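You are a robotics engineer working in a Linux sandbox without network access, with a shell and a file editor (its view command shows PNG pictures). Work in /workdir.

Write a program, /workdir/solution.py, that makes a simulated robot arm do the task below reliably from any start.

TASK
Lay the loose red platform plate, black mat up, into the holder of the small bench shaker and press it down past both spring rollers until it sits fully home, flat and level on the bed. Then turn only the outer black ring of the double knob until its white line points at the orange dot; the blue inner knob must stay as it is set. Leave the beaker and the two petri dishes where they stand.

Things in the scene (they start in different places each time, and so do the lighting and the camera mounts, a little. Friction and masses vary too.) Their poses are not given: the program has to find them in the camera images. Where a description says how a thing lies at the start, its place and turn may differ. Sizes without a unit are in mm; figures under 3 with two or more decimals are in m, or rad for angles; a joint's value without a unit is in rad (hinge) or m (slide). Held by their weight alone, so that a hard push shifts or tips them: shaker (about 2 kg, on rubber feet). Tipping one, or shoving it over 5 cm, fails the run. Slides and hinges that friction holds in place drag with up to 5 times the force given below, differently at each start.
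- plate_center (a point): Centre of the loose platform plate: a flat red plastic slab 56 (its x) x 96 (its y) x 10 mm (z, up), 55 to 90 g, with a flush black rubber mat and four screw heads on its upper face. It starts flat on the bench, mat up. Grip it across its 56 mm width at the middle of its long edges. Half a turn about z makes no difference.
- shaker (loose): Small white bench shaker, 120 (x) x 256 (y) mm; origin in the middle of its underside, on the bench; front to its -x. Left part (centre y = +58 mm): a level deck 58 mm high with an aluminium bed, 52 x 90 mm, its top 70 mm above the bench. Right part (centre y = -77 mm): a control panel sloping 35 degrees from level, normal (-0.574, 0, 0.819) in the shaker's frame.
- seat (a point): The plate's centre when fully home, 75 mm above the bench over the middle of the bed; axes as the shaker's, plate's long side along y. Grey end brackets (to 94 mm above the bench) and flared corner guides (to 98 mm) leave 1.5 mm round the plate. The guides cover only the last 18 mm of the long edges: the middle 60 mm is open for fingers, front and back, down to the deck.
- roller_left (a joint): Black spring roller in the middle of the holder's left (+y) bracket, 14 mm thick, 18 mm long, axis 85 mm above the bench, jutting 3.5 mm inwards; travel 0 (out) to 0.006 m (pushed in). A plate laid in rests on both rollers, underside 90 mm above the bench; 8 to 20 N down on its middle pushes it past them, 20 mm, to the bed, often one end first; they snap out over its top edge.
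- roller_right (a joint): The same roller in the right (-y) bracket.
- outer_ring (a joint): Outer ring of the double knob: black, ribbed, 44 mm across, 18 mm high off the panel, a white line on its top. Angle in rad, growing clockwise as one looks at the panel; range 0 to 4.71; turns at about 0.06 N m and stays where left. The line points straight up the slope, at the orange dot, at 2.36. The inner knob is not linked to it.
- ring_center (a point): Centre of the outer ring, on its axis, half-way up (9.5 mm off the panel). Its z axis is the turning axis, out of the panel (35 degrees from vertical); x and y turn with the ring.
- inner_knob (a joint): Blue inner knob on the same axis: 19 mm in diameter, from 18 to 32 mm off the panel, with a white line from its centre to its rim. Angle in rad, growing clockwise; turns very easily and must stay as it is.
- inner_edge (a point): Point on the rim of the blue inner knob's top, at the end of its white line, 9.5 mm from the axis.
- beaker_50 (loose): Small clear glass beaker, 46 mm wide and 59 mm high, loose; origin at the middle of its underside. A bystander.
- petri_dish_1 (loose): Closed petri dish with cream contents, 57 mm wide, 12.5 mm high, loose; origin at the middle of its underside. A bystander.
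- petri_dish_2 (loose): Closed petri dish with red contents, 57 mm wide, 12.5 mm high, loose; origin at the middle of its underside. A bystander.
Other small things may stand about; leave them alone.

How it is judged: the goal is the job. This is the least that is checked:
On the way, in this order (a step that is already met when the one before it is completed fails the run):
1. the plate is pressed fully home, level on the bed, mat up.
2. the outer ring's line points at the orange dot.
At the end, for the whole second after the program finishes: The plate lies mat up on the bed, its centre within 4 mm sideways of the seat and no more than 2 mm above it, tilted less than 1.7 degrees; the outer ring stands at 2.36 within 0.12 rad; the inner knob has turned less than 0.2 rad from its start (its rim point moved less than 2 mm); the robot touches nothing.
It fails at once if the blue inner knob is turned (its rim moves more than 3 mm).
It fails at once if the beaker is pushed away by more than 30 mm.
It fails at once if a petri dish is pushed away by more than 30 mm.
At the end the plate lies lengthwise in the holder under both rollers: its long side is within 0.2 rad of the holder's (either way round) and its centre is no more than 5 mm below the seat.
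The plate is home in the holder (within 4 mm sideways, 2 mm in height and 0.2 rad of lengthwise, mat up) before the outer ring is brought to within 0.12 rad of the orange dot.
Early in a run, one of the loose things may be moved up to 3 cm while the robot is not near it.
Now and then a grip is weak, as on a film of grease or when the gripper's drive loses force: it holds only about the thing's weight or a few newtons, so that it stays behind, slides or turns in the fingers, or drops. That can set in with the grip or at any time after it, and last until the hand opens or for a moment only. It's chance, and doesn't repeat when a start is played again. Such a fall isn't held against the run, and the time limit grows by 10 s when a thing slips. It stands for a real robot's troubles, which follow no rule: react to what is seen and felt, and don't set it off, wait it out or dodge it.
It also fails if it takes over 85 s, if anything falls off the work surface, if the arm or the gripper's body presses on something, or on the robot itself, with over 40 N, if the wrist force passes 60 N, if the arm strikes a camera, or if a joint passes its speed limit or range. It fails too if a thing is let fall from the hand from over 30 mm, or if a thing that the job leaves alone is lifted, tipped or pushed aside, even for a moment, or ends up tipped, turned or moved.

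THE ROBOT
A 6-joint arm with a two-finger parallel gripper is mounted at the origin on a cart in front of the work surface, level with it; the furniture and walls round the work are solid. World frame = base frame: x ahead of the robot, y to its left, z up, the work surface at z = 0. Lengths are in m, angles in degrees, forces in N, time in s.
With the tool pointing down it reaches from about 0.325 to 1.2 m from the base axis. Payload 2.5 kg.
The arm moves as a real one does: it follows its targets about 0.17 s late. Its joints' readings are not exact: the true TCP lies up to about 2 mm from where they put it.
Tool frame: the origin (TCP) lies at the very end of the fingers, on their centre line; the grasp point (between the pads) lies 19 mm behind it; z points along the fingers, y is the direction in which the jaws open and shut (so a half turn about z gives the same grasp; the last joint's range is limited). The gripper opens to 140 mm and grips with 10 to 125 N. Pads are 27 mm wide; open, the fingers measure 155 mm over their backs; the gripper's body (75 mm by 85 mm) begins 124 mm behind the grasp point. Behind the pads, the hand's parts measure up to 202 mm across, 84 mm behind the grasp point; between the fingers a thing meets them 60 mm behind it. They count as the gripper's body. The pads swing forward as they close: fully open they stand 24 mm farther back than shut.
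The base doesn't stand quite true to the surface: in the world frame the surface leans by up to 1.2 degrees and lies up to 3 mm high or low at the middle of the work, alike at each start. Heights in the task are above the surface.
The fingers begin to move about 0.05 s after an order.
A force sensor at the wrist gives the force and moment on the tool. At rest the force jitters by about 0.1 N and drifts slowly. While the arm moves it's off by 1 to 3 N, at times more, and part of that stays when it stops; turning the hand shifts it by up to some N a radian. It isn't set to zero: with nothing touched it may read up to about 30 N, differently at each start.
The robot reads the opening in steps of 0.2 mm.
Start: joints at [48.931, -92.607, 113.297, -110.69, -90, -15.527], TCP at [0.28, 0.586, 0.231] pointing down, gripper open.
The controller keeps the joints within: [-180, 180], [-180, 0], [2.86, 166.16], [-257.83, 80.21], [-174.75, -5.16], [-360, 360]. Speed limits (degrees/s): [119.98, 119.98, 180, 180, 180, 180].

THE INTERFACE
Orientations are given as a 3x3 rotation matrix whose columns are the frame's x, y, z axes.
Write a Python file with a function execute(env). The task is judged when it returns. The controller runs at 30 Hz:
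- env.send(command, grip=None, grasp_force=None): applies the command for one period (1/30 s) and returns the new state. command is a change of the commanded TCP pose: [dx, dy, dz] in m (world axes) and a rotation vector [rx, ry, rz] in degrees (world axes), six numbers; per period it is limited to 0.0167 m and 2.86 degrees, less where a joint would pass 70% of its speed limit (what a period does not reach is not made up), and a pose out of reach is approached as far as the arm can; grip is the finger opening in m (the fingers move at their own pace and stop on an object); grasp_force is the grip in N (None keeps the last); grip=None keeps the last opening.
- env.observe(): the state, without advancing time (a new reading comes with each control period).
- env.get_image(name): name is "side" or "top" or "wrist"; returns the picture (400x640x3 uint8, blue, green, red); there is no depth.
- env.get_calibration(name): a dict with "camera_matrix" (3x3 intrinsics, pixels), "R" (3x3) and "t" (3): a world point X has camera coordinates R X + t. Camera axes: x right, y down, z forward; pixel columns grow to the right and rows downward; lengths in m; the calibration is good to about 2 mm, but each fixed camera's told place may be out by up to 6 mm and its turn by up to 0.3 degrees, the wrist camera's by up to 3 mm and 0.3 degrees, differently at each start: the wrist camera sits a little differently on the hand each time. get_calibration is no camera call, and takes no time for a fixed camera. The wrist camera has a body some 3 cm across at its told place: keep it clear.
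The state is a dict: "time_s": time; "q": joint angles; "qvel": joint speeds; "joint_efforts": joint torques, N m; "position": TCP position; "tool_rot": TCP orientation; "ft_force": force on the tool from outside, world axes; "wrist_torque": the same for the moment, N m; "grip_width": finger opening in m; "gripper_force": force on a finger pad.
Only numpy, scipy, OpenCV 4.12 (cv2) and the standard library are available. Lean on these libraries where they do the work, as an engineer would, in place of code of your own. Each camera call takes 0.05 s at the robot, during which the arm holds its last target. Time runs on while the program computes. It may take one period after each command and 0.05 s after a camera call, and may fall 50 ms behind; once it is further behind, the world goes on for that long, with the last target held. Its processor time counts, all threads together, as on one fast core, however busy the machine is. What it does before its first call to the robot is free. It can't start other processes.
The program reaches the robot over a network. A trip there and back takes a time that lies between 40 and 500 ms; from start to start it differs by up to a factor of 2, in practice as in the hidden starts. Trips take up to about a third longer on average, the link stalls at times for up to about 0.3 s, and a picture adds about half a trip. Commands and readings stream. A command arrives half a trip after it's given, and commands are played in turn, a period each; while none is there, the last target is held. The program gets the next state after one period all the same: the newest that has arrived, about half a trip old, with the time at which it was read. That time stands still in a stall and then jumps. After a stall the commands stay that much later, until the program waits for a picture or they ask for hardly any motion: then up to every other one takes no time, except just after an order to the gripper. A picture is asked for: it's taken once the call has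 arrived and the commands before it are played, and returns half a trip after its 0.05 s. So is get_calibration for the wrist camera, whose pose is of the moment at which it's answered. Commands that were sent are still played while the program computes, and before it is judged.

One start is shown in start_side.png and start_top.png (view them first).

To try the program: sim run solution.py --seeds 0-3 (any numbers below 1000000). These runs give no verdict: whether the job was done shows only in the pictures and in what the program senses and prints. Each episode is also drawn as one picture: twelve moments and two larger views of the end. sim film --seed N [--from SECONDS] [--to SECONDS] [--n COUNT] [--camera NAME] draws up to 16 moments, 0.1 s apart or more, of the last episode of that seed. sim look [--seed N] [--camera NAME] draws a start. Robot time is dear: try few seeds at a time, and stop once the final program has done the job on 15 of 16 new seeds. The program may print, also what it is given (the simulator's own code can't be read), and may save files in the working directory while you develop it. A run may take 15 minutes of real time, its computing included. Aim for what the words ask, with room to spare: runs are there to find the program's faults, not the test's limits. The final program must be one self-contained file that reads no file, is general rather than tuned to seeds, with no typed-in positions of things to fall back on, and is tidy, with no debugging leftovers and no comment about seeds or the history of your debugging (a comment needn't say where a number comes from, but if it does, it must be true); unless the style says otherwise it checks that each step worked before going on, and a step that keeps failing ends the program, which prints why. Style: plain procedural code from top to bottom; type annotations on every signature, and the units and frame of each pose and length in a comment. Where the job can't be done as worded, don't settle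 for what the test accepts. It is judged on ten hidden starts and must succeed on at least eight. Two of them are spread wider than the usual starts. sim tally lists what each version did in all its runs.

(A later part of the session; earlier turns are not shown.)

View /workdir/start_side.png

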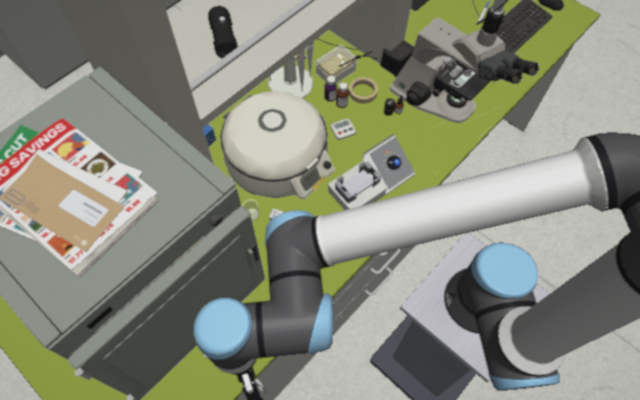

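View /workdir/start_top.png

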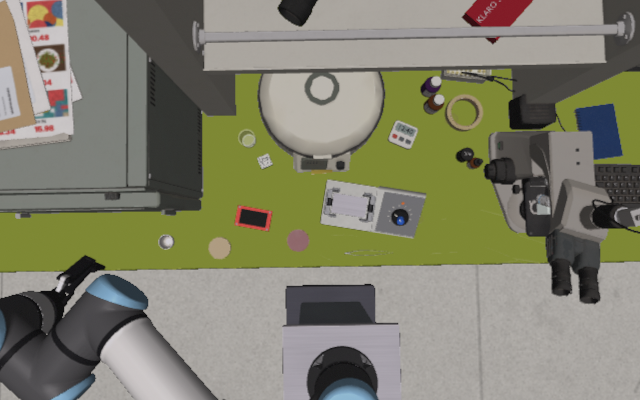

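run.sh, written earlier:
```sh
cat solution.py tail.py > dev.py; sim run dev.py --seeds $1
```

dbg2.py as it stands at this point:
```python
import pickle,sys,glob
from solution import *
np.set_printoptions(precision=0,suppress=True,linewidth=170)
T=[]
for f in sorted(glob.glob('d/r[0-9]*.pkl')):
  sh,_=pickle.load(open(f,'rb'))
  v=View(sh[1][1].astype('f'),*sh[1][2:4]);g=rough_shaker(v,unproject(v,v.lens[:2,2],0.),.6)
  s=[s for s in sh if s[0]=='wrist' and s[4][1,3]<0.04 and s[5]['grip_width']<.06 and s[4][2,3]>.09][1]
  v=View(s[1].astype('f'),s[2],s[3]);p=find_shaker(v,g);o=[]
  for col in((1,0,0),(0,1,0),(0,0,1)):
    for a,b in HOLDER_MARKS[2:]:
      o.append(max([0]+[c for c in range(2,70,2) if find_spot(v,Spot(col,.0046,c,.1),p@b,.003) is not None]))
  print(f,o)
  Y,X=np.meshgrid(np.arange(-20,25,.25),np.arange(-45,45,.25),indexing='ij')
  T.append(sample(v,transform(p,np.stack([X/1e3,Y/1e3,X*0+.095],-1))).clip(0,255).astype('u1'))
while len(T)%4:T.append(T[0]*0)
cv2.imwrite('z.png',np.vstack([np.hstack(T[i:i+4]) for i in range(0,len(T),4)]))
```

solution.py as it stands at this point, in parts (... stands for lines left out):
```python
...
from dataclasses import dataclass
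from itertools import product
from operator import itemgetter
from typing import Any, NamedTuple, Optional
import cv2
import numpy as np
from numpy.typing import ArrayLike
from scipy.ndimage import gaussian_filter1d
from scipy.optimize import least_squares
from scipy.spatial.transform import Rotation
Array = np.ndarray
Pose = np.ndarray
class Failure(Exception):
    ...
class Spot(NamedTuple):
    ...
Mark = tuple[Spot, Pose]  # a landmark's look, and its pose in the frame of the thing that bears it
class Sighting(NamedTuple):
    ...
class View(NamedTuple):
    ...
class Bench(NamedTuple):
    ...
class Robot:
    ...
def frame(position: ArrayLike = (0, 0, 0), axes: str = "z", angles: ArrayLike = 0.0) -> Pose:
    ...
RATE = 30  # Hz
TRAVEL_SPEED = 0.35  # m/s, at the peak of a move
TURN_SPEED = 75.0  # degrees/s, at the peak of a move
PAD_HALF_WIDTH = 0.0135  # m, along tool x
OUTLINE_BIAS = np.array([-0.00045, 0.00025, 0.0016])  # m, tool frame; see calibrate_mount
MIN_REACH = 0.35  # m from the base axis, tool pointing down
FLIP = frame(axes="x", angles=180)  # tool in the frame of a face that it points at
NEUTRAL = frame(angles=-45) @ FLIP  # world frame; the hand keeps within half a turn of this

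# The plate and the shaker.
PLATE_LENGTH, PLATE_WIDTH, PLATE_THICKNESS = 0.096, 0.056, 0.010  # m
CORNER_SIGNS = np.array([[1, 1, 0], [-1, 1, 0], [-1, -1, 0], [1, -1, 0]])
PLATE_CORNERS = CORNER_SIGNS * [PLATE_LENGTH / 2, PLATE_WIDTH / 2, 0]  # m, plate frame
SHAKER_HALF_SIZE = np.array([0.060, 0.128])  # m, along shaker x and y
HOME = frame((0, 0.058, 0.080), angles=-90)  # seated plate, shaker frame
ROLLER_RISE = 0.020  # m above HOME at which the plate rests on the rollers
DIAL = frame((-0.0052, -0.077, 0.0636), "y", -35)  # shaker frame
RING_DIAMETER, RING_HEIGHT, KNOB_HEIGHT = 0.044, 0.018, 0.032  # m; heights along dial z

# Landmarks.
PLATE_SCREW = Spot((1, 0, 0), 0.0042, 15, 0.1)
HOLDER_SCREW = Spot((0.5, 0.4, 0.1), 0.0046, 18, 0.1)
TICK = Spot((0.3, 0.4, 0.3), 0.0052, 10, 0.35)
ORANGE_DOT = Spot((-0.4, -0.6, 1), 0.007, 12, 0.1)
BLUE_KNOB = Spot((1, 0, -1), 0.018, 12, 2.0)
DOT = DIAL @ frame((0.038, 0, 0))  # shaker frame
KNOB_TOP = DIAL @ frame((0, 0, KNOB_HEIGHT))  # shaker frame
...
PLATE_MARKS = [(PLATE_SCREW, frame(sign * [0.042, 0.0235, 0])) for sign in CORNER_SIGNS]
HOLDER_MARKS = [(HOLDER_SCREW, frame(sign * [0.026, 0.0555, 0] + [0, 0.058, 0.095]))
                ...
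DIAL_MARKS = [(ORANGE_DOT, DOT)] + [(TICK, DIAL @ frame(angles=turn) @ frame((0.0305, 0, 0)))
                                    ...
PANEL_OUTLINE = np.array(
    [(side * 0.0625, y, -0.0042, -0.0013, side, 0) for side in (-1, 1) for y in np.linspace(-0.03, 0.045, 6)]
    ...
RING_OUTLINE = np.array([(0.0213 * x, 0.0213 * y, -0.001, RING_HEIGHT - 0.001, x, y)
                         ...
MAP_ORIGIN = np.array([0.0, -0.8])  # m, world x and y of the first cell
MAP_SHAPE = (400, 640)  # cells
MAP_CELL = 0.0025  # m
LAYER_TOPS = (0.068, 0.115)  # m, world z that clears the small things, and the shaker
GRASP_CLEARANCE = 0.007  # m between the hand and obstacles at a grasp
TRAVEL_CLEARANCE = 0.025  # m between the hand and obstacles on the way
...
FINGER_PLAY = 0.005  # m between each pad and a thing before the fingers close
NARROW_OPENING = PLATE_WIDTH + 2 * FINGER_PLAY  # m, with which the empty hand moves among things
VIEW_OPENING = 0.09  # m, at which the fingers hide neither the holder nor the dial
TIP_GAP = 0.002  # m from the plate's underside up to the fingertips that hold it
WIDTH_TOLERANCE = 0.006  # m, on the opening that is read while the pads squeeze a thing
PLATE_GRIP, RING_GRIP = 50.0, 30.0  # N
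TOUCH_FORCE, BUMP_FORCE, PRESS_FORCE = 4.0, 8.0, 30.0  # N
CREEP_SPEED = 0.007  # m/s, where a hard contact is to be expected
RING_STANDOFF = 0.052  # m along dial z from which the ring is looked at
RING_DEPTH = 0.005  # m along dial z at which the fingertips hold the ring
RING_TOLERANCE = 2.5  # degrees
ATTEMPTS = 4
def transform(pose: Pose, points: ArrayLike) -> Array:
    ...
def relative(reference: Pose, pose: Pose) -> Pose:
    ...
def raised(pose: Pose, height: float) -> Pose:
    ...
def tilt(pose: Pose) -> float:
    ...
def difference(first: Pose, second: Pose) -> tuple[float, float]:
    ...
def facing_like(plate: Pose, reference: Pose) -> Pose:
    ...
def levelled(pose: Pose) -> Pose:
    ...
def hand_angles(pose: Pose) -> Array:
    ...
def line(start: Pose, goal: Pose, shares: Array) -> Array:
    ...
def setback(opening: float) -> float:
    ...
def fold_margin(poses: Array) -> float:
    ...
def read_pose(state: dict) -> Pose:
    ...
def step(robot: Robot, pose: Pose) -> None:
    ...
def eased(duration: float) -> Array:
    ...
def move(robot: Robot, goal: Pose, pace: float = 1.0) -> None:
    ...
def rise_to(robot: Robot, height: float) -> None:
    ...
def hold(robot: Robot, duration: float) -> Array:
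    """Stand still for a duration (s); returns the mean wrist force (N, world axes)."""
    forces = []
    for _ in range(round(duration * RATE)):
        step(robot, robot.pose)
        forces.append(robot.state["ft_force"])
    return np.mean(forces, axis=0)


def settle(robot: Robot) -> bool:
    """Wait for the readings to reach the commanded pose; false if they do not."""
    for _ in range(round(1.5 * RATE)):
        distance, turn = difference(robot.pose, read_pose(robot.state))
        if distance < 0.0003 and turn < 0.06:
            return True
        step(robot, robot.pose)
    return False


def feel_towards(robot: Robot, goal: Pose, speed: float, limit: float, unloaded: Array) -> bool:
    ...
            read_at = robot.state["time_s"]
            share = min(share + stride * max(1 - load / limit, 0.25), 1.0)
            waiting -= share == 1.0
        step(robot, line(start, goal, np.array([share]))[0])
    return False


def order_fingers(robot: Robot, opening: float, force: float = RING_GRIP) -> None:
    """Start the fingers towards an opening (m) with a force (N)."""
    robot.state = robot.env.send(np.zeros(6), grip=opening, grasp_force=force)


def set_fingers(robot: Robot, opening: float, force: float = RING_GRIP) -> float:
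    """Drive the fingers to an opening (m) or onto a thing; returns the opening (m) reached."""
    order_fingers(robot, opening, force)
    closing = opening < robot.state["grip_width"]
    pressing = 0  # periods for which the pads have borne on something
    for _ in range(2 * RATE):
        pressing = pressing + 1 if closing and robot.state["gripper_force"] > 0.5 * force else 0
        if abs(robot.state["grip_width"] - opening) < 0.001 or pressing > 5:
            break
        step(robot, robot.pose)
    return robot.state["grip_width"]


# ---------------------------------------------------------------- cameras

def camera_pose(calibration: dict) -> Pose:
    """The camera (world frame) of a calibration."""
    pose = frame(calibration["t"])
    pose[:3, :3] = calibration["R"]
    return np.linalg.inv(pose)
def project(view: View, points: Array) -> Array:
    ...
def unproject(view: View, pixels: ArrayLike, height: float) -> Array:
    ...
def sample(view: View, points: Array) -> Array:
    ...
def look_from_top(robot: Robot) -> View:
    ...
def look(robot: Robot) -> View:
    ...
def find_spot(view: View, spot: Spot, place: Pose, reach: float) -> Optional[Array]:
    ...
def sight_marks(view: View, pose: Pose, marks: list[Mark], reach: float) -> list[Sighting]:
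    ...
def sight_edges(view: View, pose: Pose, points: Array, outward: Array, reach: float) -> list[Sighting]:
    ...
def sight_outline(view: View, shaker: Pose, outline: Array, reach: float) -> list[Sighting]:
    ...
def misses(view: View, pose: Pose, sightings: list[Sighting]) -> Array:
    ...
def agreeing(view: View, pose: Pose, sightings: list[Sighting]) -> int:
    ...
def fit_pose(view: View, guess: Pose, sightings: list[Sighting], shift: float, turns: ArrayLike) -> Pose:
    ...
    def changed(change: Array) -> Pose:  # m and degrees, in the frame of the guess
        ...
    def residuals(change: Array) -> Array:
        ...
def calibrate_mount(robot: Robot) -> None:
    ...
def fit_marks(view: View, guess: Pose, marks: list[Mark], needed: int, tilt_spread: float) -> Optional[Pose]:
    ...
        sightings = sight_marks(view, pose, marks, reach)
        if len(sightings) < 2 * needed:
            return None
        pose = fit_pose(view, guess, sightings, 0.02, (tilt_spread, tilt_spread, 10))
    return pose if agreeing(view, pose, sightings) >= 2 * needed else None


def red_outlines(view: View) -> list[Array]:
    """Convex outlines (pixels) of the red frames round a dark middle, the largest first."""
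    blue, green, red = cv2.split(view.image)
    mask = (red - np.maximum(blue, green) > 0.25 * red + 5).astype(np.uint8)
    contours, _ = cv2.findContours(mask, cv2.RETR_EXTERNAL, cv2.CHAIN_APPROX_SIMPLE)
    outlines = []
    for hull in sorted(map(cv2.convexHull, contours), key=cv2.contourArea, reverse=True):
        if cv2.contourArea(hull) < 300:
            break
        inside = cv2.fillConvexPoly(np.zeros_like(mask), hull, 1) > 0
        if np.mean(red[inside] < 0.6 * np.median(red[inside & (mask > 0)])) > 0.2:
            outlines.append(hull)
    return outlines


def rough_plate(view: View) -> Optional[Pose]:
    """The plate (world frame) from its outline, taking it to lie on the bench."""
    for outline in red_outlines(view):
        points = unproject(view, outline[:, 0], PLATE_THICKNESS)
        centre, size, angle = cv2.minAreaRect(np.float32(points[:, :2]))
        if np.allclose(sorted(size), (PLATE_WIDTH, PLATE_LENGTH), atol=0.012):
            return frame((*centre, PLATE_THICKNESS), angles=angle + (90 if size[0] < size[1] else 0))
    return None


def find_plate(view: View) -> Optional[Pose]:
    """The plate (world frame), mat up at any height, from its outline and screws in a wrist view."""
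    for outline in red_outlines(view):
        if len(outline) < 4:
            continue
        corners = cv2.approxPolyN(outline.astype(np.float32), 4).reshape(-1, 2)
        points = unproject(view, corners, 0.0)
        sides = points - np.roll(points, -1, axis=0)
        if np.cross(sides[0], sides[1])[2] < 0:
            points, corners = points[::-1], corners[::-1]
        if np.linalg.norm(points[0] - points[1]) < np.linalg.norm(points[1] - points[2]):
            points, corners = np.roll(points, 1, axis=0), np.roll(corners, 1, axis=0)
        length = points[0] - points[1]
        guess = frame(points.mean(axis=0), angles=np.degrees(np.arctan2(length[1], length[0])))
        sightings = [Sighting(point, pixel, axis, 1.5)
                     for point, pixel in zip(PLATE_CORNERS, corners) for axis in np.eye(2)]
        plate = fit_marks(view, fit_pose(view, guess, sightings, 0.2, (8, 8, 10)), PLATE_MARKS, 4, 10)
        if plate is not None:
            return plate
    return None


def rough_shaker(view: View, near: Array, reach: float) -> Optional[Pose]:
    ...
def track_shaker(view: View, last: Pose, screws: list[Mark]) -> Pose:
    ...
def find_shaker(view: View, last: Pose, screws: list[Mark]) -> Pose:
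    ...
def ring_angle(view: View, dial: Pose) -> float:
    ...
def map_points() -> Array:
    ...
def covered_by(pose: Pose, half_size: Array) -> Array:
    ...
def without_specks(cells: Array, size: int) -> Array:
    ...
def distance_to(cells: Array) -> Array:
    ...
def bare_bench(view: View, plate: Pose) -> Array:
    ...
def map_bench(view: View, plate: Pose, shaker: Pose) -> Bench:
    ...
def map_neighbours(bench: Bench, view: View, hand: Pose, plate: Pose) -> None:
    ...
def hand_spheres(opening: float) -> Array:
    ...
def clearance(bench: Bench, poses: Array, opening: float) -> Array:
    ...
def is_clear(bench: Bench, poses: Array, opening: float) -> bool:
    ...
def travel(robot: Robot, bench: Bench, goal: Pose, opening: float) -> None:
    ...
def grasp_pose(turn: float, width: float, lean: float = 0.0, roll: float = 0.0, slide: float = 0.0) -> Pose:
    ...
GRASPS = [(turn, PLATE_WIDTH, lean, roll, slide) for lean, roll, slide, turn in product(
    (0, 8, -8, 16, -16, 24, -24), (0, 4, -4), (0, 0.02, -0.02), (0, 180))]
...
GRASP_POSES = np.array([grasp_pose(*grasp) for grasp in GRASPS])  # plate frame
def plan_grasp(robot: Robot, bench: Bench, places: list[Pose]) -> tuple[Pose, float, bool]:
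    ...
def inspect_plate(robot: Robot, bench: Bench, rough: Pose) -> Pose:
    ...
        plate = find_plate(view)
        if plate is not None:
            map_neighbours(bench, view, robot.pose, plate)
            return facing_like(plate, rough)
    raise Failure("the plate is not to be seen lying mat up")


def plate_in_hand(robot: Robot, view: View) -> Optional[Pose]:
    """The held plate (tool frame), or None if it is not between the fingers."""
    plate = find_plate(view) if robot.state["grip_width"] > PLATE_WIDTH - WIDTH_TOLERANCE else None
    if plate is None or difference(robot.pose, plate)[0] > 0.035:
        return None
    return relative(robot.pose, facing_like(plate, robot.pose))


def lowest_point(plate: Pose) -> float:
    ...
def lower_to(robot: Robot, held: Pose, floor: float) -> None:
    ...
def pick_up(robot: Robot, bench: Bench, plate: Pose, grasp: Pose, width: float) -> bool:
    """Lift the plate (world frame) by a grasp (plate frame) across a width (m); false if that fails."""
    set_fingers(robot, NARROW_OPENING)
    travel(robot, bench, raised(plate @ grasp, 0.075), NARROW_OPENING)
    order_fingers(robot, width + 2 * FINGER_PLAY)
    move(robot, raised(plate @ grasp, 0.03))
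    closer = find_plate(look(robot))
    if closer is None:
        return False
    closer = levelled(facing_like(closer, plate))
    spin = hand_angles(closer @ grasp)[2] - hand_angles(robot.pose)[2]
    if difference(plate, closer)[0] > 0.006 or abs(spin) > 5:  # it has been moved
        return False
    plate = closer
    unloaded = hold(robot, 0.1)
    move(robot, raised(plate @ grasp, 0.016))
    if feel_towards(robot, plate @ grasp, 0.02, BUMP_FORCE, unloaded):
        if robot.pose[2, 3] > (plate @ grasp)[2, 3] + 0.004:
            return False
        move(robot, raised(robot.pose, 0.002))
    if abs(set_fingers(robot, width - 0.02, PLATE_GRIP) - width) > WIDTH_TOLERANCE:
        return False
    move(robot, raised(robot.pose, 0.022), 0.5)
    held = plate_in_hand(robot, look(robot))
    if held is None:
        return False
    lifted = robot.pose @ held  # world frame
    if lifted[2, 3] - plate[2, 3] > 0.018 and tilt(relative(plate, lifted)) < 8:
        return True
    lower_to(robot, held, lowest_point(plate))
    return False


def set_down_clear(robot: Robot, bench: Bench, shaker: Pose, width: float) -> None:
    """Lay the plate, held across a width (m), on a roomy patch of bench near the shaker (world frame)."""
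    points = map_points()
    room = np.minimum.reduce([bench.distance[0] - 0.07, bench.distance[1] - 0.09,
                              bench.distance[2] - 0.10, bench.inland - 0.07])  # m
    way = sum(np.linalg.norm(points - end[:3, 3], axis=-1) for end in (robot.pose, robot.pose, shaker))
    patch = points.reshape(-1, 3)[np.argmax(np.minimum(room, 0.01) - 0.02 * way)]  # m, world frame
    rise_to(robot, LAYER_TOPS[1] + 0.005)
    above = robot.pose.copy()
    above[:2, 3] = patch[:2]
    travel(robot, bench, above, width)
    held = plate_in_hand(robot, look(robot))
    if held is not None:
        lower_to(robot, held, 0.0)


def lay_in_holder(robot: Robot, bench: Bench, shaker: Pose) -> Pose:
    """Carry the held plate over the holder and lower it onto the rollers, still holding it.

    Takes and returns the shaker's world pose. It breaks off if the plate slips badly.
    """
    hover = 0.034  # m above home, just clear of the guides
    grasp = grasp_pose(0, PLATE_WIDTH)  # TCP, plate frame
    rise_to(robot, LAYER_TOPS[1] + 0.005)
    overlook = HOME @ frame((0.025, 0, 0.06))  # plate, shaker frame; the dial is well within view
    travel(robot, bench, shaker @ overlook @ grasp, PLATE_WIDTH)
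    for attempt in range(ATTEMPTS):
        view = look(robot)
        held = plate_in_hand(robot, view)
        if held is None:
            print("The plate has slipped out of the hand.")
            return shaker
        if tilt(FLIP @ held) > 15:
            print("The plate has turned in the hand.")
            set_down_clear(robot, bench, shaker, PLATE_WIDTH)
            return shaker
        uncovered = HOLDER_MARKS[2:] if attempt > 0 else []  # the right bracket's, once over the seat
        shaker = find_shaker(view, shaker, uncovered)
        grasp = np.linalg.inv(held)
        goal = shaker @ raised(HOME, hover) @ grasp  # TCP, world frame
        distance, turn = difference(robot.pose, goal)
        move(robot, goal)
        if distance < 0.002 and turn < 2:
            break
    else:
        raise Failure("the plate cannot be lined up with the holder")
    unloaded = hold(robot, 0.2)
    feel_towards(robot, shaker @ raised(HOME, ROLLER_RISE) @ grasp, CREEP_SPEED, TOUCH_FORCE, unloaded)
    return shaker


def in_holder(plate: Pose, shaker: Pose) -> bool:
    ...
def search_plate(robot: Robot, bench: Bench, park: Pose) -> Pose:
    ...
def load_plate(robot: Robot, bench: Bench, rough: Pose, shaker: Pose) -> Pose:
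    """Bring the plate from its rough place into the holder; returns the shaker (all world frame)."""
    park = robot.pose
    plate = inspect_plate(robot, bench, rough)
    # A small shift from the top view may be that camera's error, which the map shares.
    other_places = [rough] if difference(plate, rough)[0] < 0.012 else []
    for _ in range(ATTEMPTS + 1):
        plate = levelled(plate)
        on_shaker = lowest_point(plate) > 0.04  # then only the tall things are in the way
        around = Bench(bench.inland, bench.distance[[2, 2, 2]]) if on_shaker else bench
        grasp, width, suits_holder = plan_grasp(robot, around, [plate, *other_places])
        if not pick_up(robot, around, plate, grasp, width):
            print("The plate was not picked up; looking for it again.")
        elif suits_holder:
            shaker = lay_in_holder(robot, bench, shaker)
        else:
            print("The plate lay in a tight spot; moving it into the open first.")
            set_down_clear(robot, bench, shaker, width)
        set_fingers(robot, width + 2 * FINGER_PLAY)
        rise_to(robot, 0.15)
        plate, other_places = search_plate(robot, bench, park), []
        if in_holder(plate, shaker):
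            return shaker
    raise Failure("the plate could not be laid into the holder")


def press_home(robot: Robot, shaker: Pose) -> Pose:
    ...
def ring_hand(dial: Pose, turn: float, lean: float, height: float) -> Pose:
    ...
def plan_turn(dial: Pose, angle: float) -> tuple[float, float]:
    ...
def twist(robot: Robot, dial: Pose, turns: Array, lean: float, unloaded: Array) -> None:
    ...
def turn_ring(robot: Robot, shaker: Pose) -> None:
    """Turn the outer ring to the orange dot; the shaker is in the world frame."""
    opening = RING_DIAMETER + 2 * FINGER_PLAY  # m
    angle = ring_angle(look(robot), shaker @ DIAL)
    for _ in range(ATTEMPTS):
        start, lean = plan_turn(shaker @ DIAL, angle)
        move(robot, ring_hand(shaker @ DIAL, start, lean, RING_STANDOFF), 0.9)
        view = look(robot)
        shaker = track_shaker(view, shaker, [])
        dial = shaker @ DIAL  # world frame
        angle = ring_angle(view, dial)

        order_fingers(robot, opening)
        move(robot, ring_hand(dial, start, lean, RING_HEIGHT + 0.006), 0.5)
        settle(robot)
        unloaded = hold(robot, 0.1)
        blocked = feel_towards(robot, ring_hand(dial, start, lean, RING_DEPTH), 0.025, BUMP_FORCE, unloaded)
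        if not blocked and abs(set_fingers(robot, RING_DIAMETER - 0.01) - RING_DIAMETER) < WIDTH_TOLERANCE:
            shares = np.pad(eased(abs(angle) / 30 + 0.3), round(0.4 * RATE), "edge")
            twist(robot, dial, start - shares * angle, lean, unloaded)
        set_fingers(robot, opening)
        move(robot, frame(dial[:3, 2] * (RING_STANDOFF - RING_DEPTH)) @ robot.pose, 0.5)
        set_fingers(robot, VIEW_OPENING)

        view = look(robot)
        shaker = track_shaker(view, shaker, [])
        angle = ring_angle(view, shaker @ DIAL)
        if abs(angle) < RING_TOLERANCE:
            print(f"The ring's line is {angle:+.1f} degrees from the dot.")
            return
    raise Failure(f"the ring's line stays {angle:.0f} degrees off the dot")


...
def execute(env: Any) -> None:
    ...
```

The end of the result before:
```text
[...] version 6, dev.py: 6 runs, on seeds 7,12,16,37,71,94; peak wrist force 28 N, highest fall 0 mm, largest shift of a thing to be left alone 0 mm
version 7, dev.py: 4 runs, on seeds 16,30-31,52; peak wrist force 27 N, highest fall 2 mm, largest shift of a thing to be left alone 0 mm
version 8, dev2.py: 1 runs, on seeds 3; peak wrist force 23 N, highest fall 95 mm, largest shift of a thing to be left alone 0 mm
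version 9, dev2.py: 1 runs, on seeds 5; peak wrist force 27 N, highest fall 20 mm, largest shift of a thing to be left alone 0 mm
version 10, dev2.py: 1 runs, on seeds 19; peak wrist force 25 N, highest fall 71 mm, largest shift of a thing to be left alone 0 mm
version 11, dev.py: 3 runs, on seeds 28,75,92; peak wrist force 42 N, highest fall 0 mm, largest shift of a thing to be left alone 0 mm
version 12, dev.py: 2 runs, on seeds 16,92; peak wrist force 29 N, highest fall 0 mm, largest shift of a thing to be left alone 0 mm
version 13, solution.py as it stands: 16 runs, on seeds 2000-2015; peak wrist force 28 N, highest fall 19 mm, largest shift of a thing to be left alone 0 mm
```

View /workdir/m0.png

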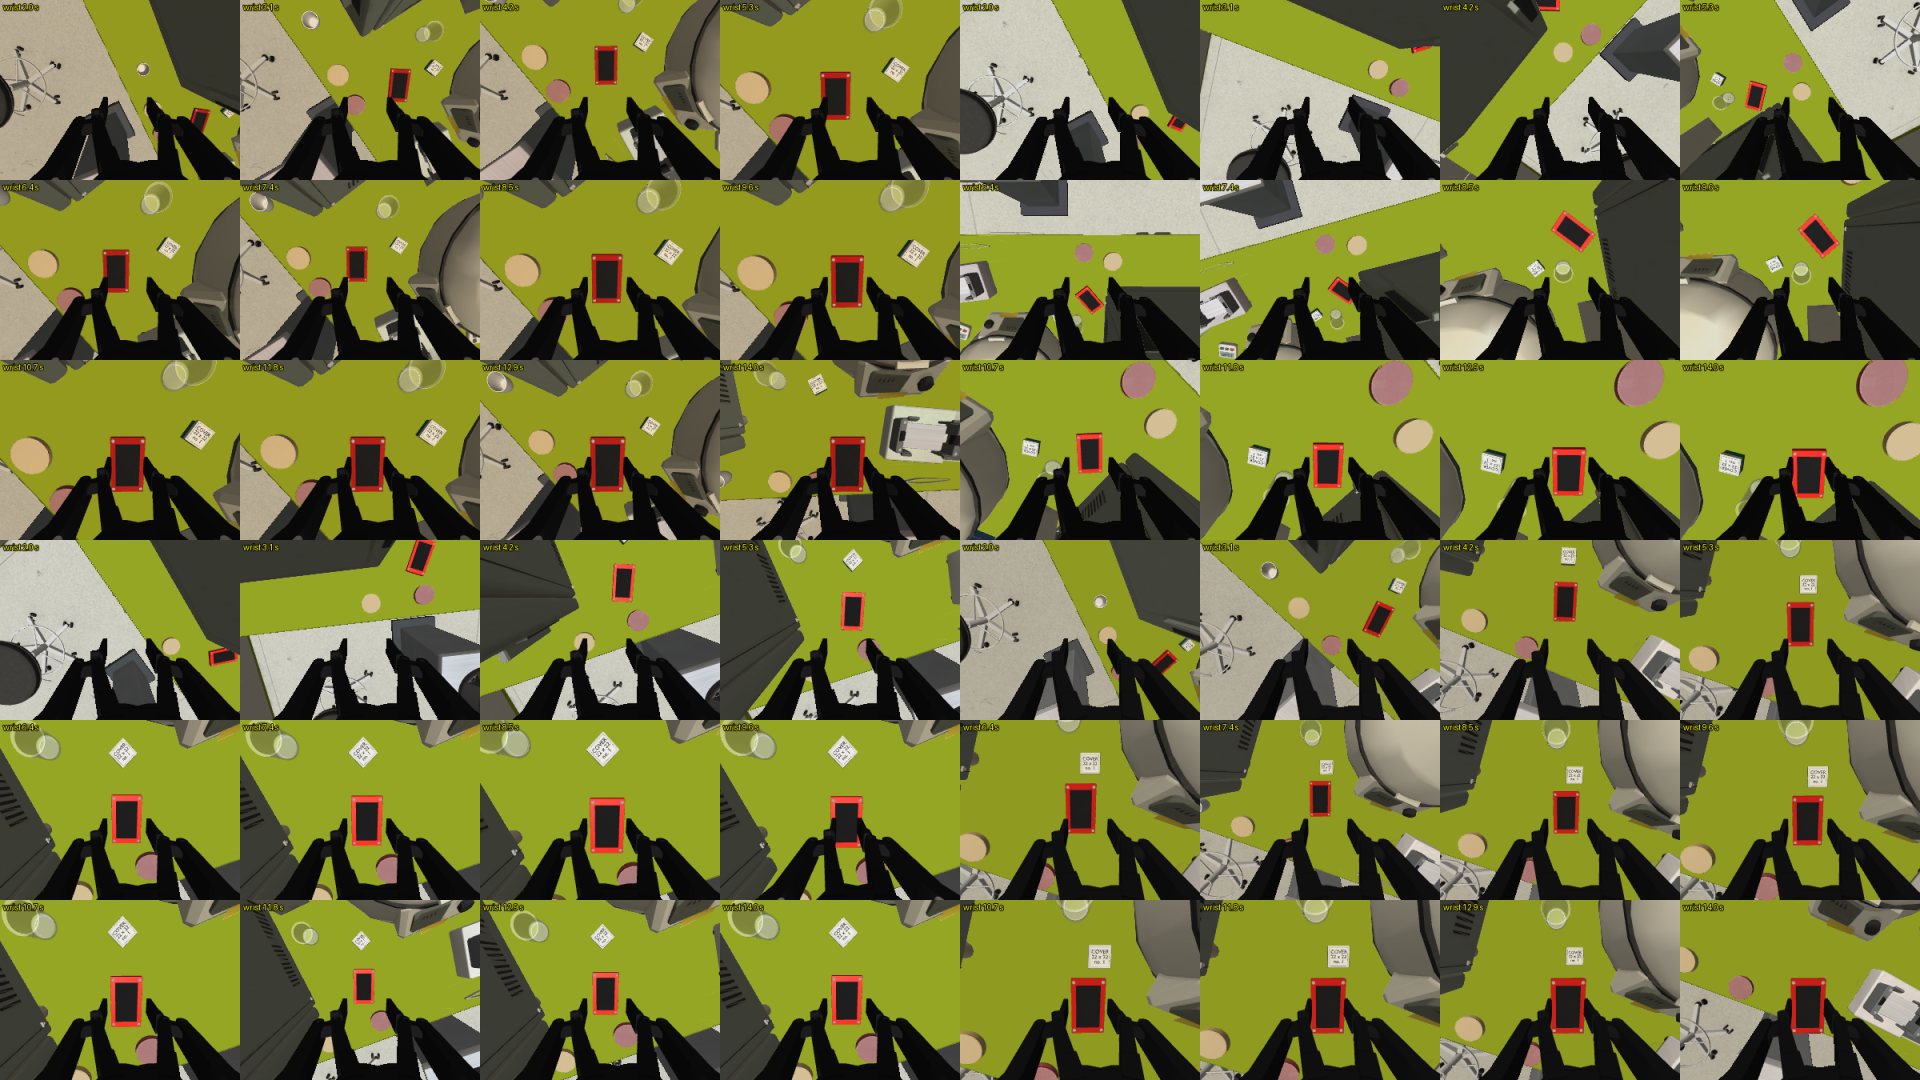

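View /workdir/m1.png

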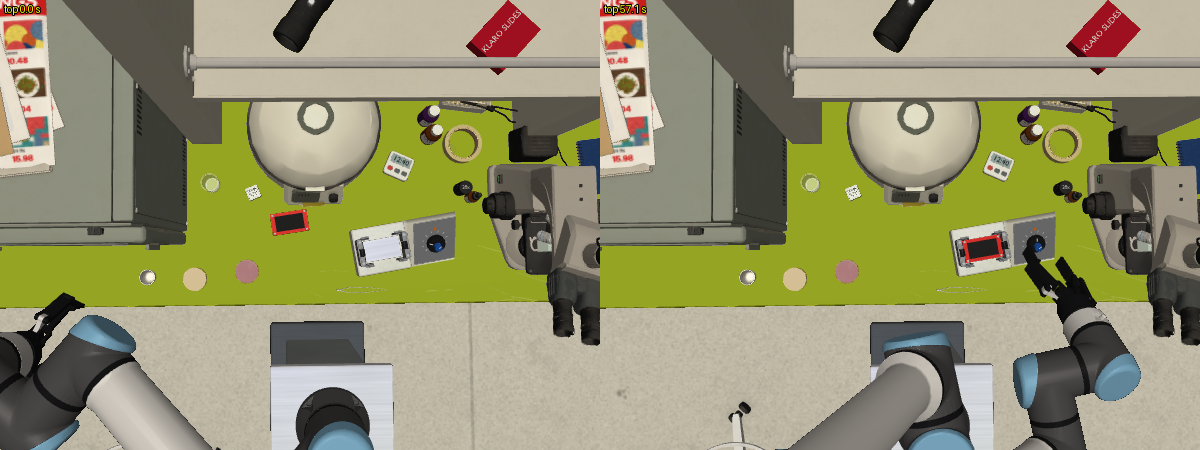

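```bash
cd /workdir; python3 -c "
import pickle,numpy as np
sh,log=pickle.load(open('d/r4425159.pkl','rb'));last=None
for c,k,st,n in log:
    key=(round(st['grip_width']*200),round(st['gripper_force']/8))
    if st['time_s']<24 and (k or key!=last): print('%.2f z=%.0f w=%.1f f=%.0f'%(st['time_s'],st['position'][2]*1e3,st['grip_width']*1e3,st['gripper_force']),n[1:3],k or '')
    last=key
" | tail -32; f=$(sim film --seed 2005 --from 13 --to 19 --n 12 --camera wrist | awk '{print $2}'); cp $f m0.png; sim tally --help
```

View /workdir/m0.png

```text
0.62 z=231 w=139.9 f=0 ['inspect_plate', 'load_plate'] {'grip': 0.066, 'grasp_force': 30.0}
0.78 z=231 w=134.2 f=0 ['move', 'travel'] 
0.82 z=231 w=126.0 f=0 ['move', 'travel'] 
0.85 z=231 w=117.7 f=0 ['move', 'travel'] 
0.88 z=231 w=111.5 f=0 ['move', 'travel'] 
0.92 z=231 w=101.0 f=0 ['move', 'travel'] 
0.95 z=231 w=92.7 f=0 ['move', 'travel'] 
0.98 z=231 w=84.3 f=0 ['move', 'travel'] 
1.02 z=231 w=76.0 f=0 ['move', 'travel'] 
1.04 z=231 w=69.8 f=0 ['move', 'travel'] 
1.08 z=231 w=66.2 f=0 ['move', 'travel'] 
9.56 z=87 w=66.0 f=0 ['pick_up', 'load_plate'] {'grip': 0.066, 'grasp_force': 30.0}
12.27 z=4 w=66.0 f=0 ['set_fingers', 'pick_up'] {'grip': 0.036000000000000004, 'grasp_force': 50.0}
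12.43 z=3 w=62.1 f=0 ['set_fingers', 'pick_up'] 
12.47 z=4 w=53.1 f=47 ['set_fingers', 'pick_up'] 
14.05 z=40 w=52.4 f=51 ['move', 'rise_to'] 
15.41 z=120 w=52.2 f=51 ['set_fingers', 'load_plate'] {'grip': 0.066, 'grasp_force': 30.0}
15.58 z=120 w=58.2 f=0 ['set_fingers', 'load_plate'] 
15.61 z=120 w=63.9 f=0 ['set_fingers', 'load_plate'] 
17.23 z=107 w=66.0 f=0 ['pick_up', 'load_plate'] {'grip': 0.066, 'grasp_force': 30.0}
19.94 z=1 w=66.0 f=0 ['set_fingers', 'pick_up'] {'grip': 0.036000000000000004, 'grasp_force': 50.0}
20.10 z=1 w=62.1 f=0 ['set_fingers', 'pick_up'] 
20.14 z=1 w=53.4 f=47 ['set_fingers', 'pick_up'] 
20.40 z=1 w=53.8 f=40 ['move', 'pick_up'] 
20.44 z=1 w=55.0 f=19 ['move', 'pick_up'] 
usage: sim tally [-h] [program]

positional arguments:
  program

options:
  -h, --help  show this help message and exit
```

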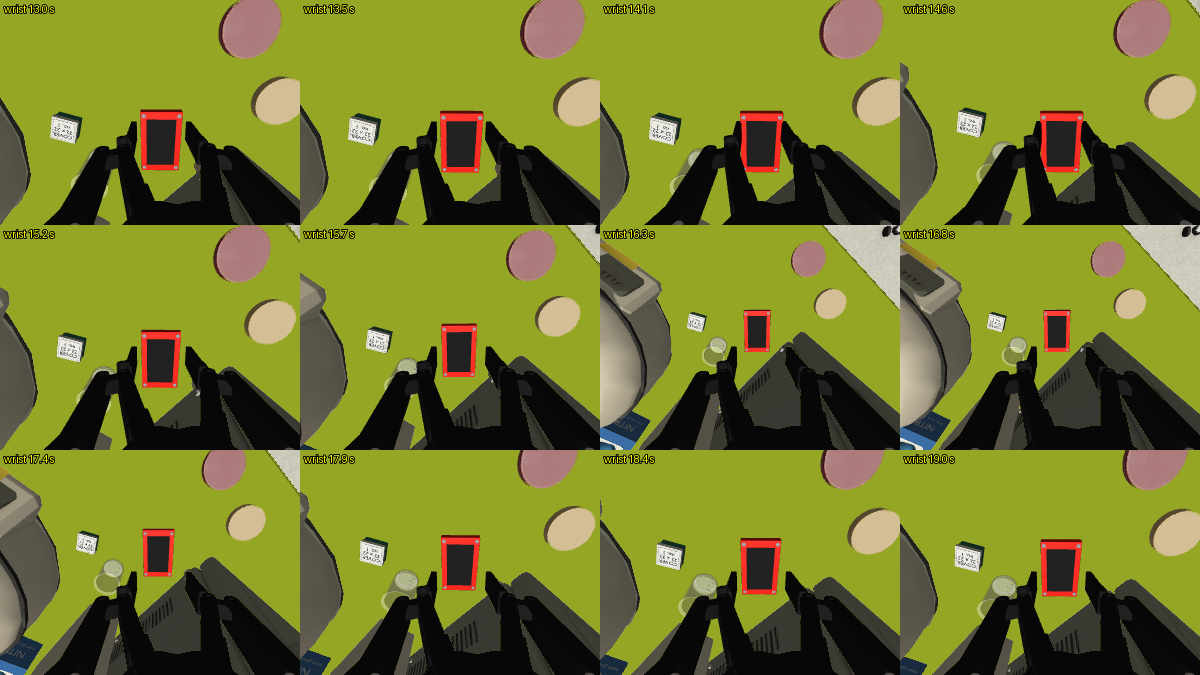

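```bash
cd /workdir; cat > dbg5.py <<'E'
import pickle
import solution as S
from solution import *
np.set_printoptions(precision=1,suppress=True,linewidth=190)
sh,log=pickle.load(open('d/r4425159.pkl','rb'));T=[]
f0=S.fit_marks
def fm(v,g,*a):
    print('  guess',relative(P,g)[:3,3]*1e3,tilt(g),len(sight_marks(v,g,PLATE_MARKS,.007)))
    for u in project(v,transform(g,[m[1][:3,3] for m in PLATE_MARKS])):cv2.circle(im,tuple(int(x*4) for x in u-[260,150]),5,(255,0,0))
    return f0(v,g,*a)
S.fit_marks=fm
for s in sh[3:6]:
    v=View(s[1].astype('f'),*s[2:4]);P=s[4];im=cv2.resize(s[1][150:330,260:420],None,fx=4,fy=4,interpolation=2);p=find_plate(v);print(s[5]['time_s'],hand_angles(P),None if p is None else (relative(P,p)[:3,3]*1e3,tilt(p)));T.append(im)
cv2.imwrite('z.png',np.hstack(T))
E
python3 dbg5.py
```

View /workdir/z.png

```text
  guess [ 4.6 -0.8 21.9] 1.7451697818726908 8
10.4417 [  6.6  -4.5 -79.4] (array([ 3.6, -0.8, 20.8]), 0.7676029026278351)
  guess [ 1.3 -0.1 -8.3] 1.387196463341427 8
13.4333 [  6.6  -4.5 -79.3] (array([-0.8, -0.3, -7.8]), 0.7304496291990759)
  guess [ 7.5 -0.4 -9.8] 22.92557300751696 6
15.15 [  6.6  -4.5 -79.3] None
```

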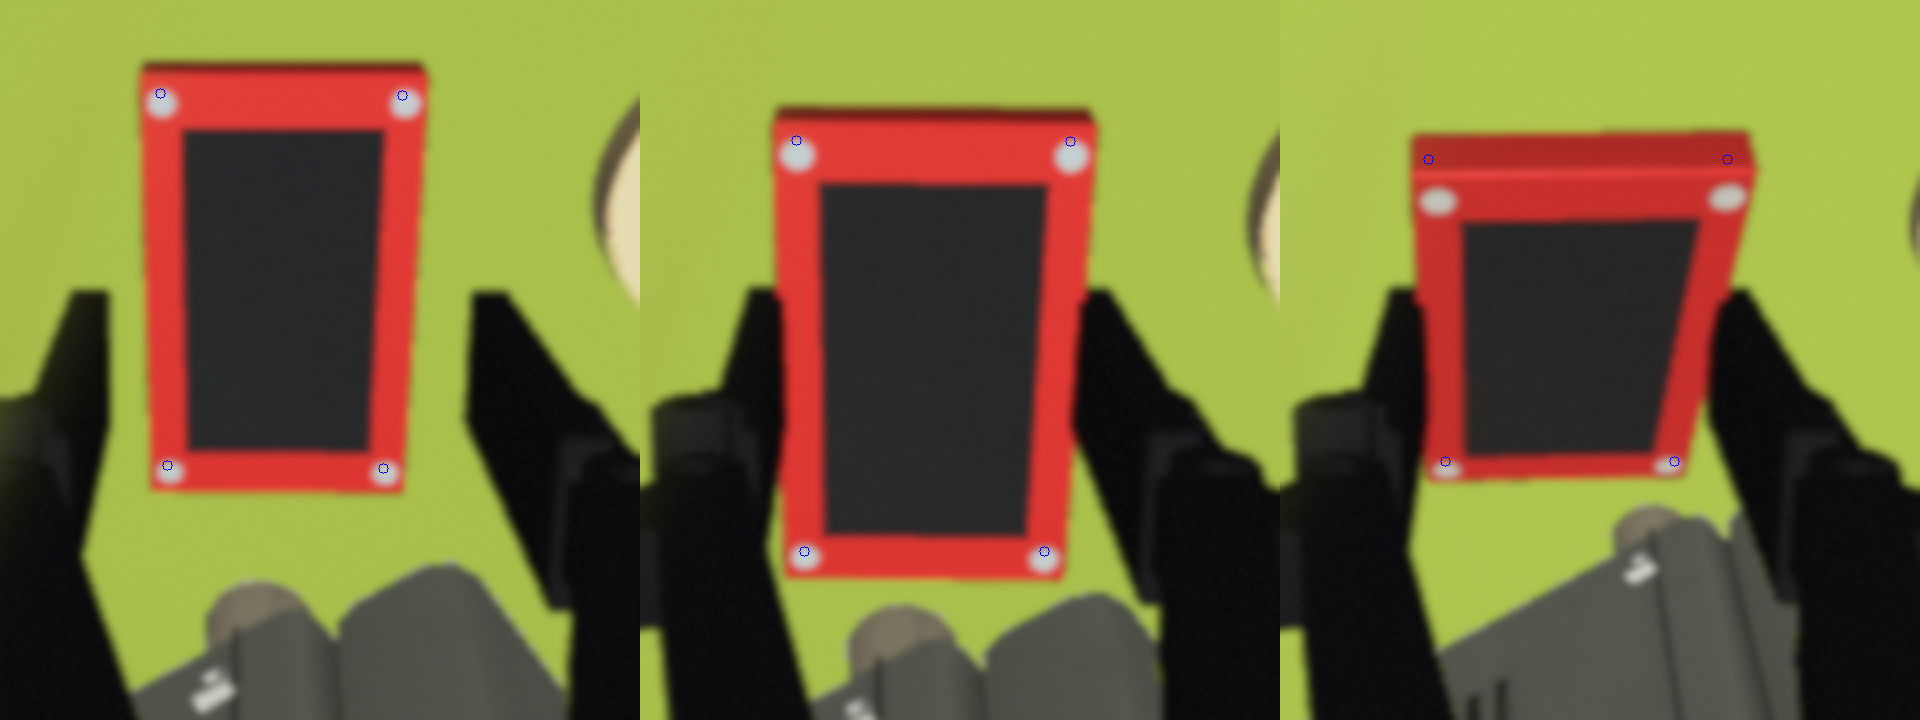

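```bash
cd /workdir; cat > e11.py <<'E'
exec(open('ed.py').read())
rep("SHAKER_HALF_SIZE = np","MAT_CORNERS = CORNER_SIGNS * [0.037, 0.020, 0]  # m, plate frame\nSHAKER_HALF_SIZE = np")
fn('red_outlines','''
def convex_outlines(mask: Array) -> list[Array]:
    """Convex outlines (pixels) of the patches of a mask, the largest first."""
    contours, _ = cv2.findContours(np.uint8(mask), cv2.RETR_EXTERNAL, cv2.CHAIN_APPROX_SIMPLE)
    return sorted(map(cv2.convexHull, contours), key=cv2.contourArea, reverse=True)


def red_frames(view: View) -> list[tuple[Array, Array]]:
    """Outlines (pixels) of each red frame round a dark middle, and of that middle."""
    blue, green, red = cv2.split(view.image)
    reddish = red - np.maximum(blue, green) > 0.25 * red + 5
    frames = []
    for outline in convex_outlines(reddish):
        if cv2.contourArea(outline) < 300:
            break
        inside = cv2.fillConvexPoly(np.zeros(red.shape, np.uint8), outline, 1) > 0
        dark = inside & (red < 0.6 * np.median(red[inside & reddish]))
        if dark.sum() > 0.2 * inside.sum():
            frames.append((outline, convex_outlines(dark)[0]))
    return frames
''')
rep("""    for outline in red_outlines(view):
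        points = unproject""","""    for outline, _ in red_frames(view):
        points = unproject""")
fn('find_plate','''
def fit_rectangle(view: View, outline: Array, model: Array) -> Pose:
    """Rough world pose of a rectangle from its outline (pixels) and its corners (m, its own frame)."""
    corners = cv2.approxPolyN(outline.astype(np.float32), 4).reshape(-1, 2)
    points = unproject(view, corners, 0.0)  # m, world frame
    if np.cross(points[0] - points[1], points[1] - points[2])[2] < 0:
        points, corners = points[::-1], corners[::-1]
    if np.linalg.norm(points[0] - points[1]) < np.linalg.norm(points[1] - points[2]):
        points, corners = np.roll(points, 1, axis=0), np.roll(corners, 1, axis=0)
    length = points[0] - points[1]
    guess = frame(points.mean(axis=0), angles=np.degrees(np.arctan2(length[1], length[0])))
    sightings = [Sighting(point, pixel, axis, 1.0) for point, pixel in zip(model, corners) for axis in np.eye(2)]
    return fit_pose(view, guess, sightings, 0.2, (10, 10, 10))


def find_plate(view: View) -> Optional[Pose]:
    """The plate (world frame), mat up at any height, from its outlines and screws in a wrist view."""
    for rim, mat in red_frames(view):
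        for outline, model in ((mat, MAT_CORNERS), (rim, PLATE_CORNERS)):
            if len(outline) >= 4:
                plate = fit_marks(view, fit_rectangle(view, outline, model), PLATE_MARKS, 4, 10)
                if plate is not None:
                    return plate
    return None
''')
fn('plate_in_hand','''
def holding(robot: Robot, width: float) -> bool:
    """Whether the closing fingers are kept apart by about a width (m)."""
    return abs(robot.state["grip_width"] - width) < WIDTH_TOLERANCE


def plate_in_hand(robot: Robot, view: View) -> Optional[Pose]:
    """The plate (tool frame), or None if it is not seen between the fingers."""
    plate = find_plate(view)
    if plate is None or difference(robot.pose, plate)[0] > 0.05:
        return None
    return relative(robot.pose, facing_like(plate, robot.pose))
''')
fn('lower_to','''
def put_down(robot: Robot, grasp: Pose, width: float, floor: float) -> None:
    """Lower the plate, if it is still held across a width (m), onto a surface at about a world z (m).

    The grasp is the TCP (plate frame) with which it was taken. It may have turned in the
    fingers since; then its low end touches first and the surface turns it back.
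    """
    held = plate_in_hand(robot, look(robot))
    if not holding(robot, width):
        print("The plate has slipped out of the hand.")
        return
    plate = robot.pose @ (np.linalg.inv(grasp) if held is None else held)  # world frame
    lowest = plate[2, 3] - PLATE_LENGTH / 2 if held is None else lowest_point(plate)  # m, world z
    goal = raised(robot.pose, floor + PLATE_THICKNESS - plate[2, 3])
    unloaded = hold(robot, 0.1)
    move(robot, raised(robot.pose, min(floor + 0.006 - lowest, 0)))
    feel_towards(robot, goal, CREEP_SPEED, BUMP_FORCE, unloaded)
''')
rep("""    if abs(set_fingers(robot, width - 0.02, PLATE_GRIP) - width) > WIDTH_TOLERANCE:
        return False
    move(robot, raised(robot.pose, 0.022), 0.5)
    held = plate_in_hand(robot, look(robot))
    if held is None:
        return False
    lifted = robot.pose @ held  # world frame
    if lifted[2, 3] - plate[2, 3] > 0.018 and tilt(relative(plate, lifted)) < 8:
        return True
    lower_to(robot, held, lowest_point(plate))
    return False
""","""    set_fingers(robot, width - 0.02, PLATE_GRIP)
    if not holding(robot, width):
        return False
    move(robot, raised(robot.pose, 0.022), 0.5)
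    held = plate_in_hand(robot, look(robot))
    if held is not None:
        lifted = robot.pose @ held  # world frame
        if lifted[2, 3] - plate[2, 3] < 0.018 or tilt(relative(plate, lifted)) > 8:  # it is slipping
            put_down(robot, grasp, width, plate[2, 3] - PLATE_THICKNESS)
            return False
    return holding(robot, width)
""")
rep('''def set_down_clear(robot: Robot, bench: Bench, shaker: Pose, width: float) -> None:
    """Lay the plate, held across a width (m), on a roomy patch of bench near the shaker (world frame)."""''','''def set_down_clear(robot: Robot, bench: Bench, shaker: Pose, grasp: Pose, width: float) -> None:
    """Lay the plate on a roomy patch of bench near the shaker (world frame).

    It is held by a grasp (TCP, plate frame) across a width (m).
    """''')
rep("""    held = plate_in_hand(robot, look(robot))
    if held is not None:
        lower_to(robot, held, 0.0)
""","""    put_down(robot, grasp, width, 0.0)
""")
rep("""        held = plate_in_hand(robot, view)
        if held is None:
            print("The plate has slipped out of the hand.")
            return shaker
        if tilt(FLIP @ held) > 15:
            print("The plate has turned in the hand.")
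            set_down_clear(robot, bench, shaker, PLATE_WIDTH)
""","""        if not holding(robot, PLATE_WIDTH):
            print("The plate has slipped out of the hand.")
            return shaker
        held = plate_in_hand(robot, view)
        if held is None or tilt(FLIP @ held) > 15:
            print("The plate has turned in the hand.")
            set_down_clear(robot, bench, shaker, grasp, PLATE_WIDTH)
""")
rep("set_down_clear(robot, bench, shaker, width)","set_down_clear(robot, bench, shaker, grasp, width)")
rep('''force: float = RING_GRIP) -> float:
    """Drive the fingers to an opening (m) or onto a thing; returns the opening (m) reached."""''','''force: float = RING_GRIP) -> None:
    """Drive the fingers with a force (N) to an opening (m), or until they stop on a thing."""''')
rep('''        step(robot, robot.pose)
    return robot.state["grip_width"]
''','''        step(robot, robot.pose)
''')
rep("""        blocked = feel_towards(robot, ring_hand(dial, start, lean, RING_DEPTH), 0.025, BUMP_FORCE, unloaded)
        if not blocked and abs(set_fingers(robot, RING_DIAMETER - 0.01) - RING_DIAMETER) < WIDTH_TOLERANCE:
""","""        if not feel_towards(robot, ring_hand(dial, start, lean, RING_DEPTH), 0.025, BUMP_FORCE, unloaded):
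            set_fingers(robot, RING_DIAMETER - 0.01)
        if holding(robot, RING_DIAMETER):
""")
m=re.search(r'def holding.*?\n\n\n',s,re.S);s=s.replace(m.group(0),'');rep("# ---------------------------------------------------------------- cameras",m.group(0)+"# ---------------------------------------------------------------- cameras")
rep("""    sightings = [Sighting(point, pixel, axis, 1.0) for point, pixel in zip(model, corners) for axis in np.eye(2)]""","""    sightings = [Sighting(point, pixel, axis, 1.0)
                 for point, pixel in zip(model, corners) for axis in np.eye(2)]""")
open('solution.py','w').write(s)
E
cp solution.py v13.py; python3 e11.py; python3 dbg5.py; cat > cmp.py <<'E'
import pickle,glob,solution as A,v13 as B,numpy as np
n=0;D=[]
for f in glob.glob('d/r[0-9]*.pkl'):
    for s in pickle.load(open(f,'rb'))[0][1:]:
        v=A.View(s[1].astype('f'),*s[2:4])
        a,b=(A.rough_plate(v),B.rough_plate(v)) if s[0]=='top' else (A.find_plate(v),B.find_plate(v));n+=1
        if (a is None)!=(b is None): print(f,s[5]['time_s'],'new',a is not None)
        elif a is not None and A.tilt(s[4]@A.FLIP)<20: D.append(A.difference(a,A.facing_like(b,a)))
print(n,np.percentile(D,[50,95,100],axis=0)*[1e3,1])
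E
python3 cmp.py; sh run.sh 19,2005
```

```text
  guess [ 1.3 -0.3 27.5] 0.48139746603899236 8
10.4417 [  6.6  -4.5 -79.4] (array([ 3.6, -0.8, 20.8]), 0.7665600091092187)
  guess [-1.8 -0.1 -5. ] 0.5809891178643652 8
13.4333 [  6.6  -4.5 -79.3] (array([-0.8, -0.3, -7.8]), 0.7327515239749078)
  guess [-1.2  0.4  3.8] 24.943698735796577 8
15.15 [  6.6  -4.5 -79.3] (array([ 1.5, -0.2, -4. ]), 25.936879599372407)
d/r4425159.pkl 15.15 new True
261 [[0.00500567 0.0072225 ]
 [0.02225356 0.02735204]
 [0.05418104 0.06312783]]
seed 19: ran (57.8 s, 0.18 s of it while the program computed)
  peaks (forces smoothed over 0.04 s; joint_speed as a share of its limit): {'wrist_N': 24.55, 'joint_speed': 0.44}
  printed:
    The plate lay in a tight spot; moving it into the open first.
    The plate is home: its ends are -0.0 and +0.1 mm high.
    The ring's line is -0.1 degrees from the dot.
    Done.
    rec 4425159
seed 2005: ran (61.96 s, 0.24 s of it while the program computed)
  peaks (forces smoothed over 0.04 s; joint_speed as a share of its limit): {'wrist_N': 27.95, 'joint_speed': 0.44}
  printed:
    The plate lay in a tight spot; moving it into the open first.
    The plate is home: its ends are -0.1 and -0.2 mm high.
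    The ring's line is -0.3 degrees from the dot.
    Done.
    rec 4640204
seed 19 drawn, picture: /workdir/pics/film_45_19.png
seed 2005 drawn, picture: /workdir/pics/film_45_2005.png
2 run
```

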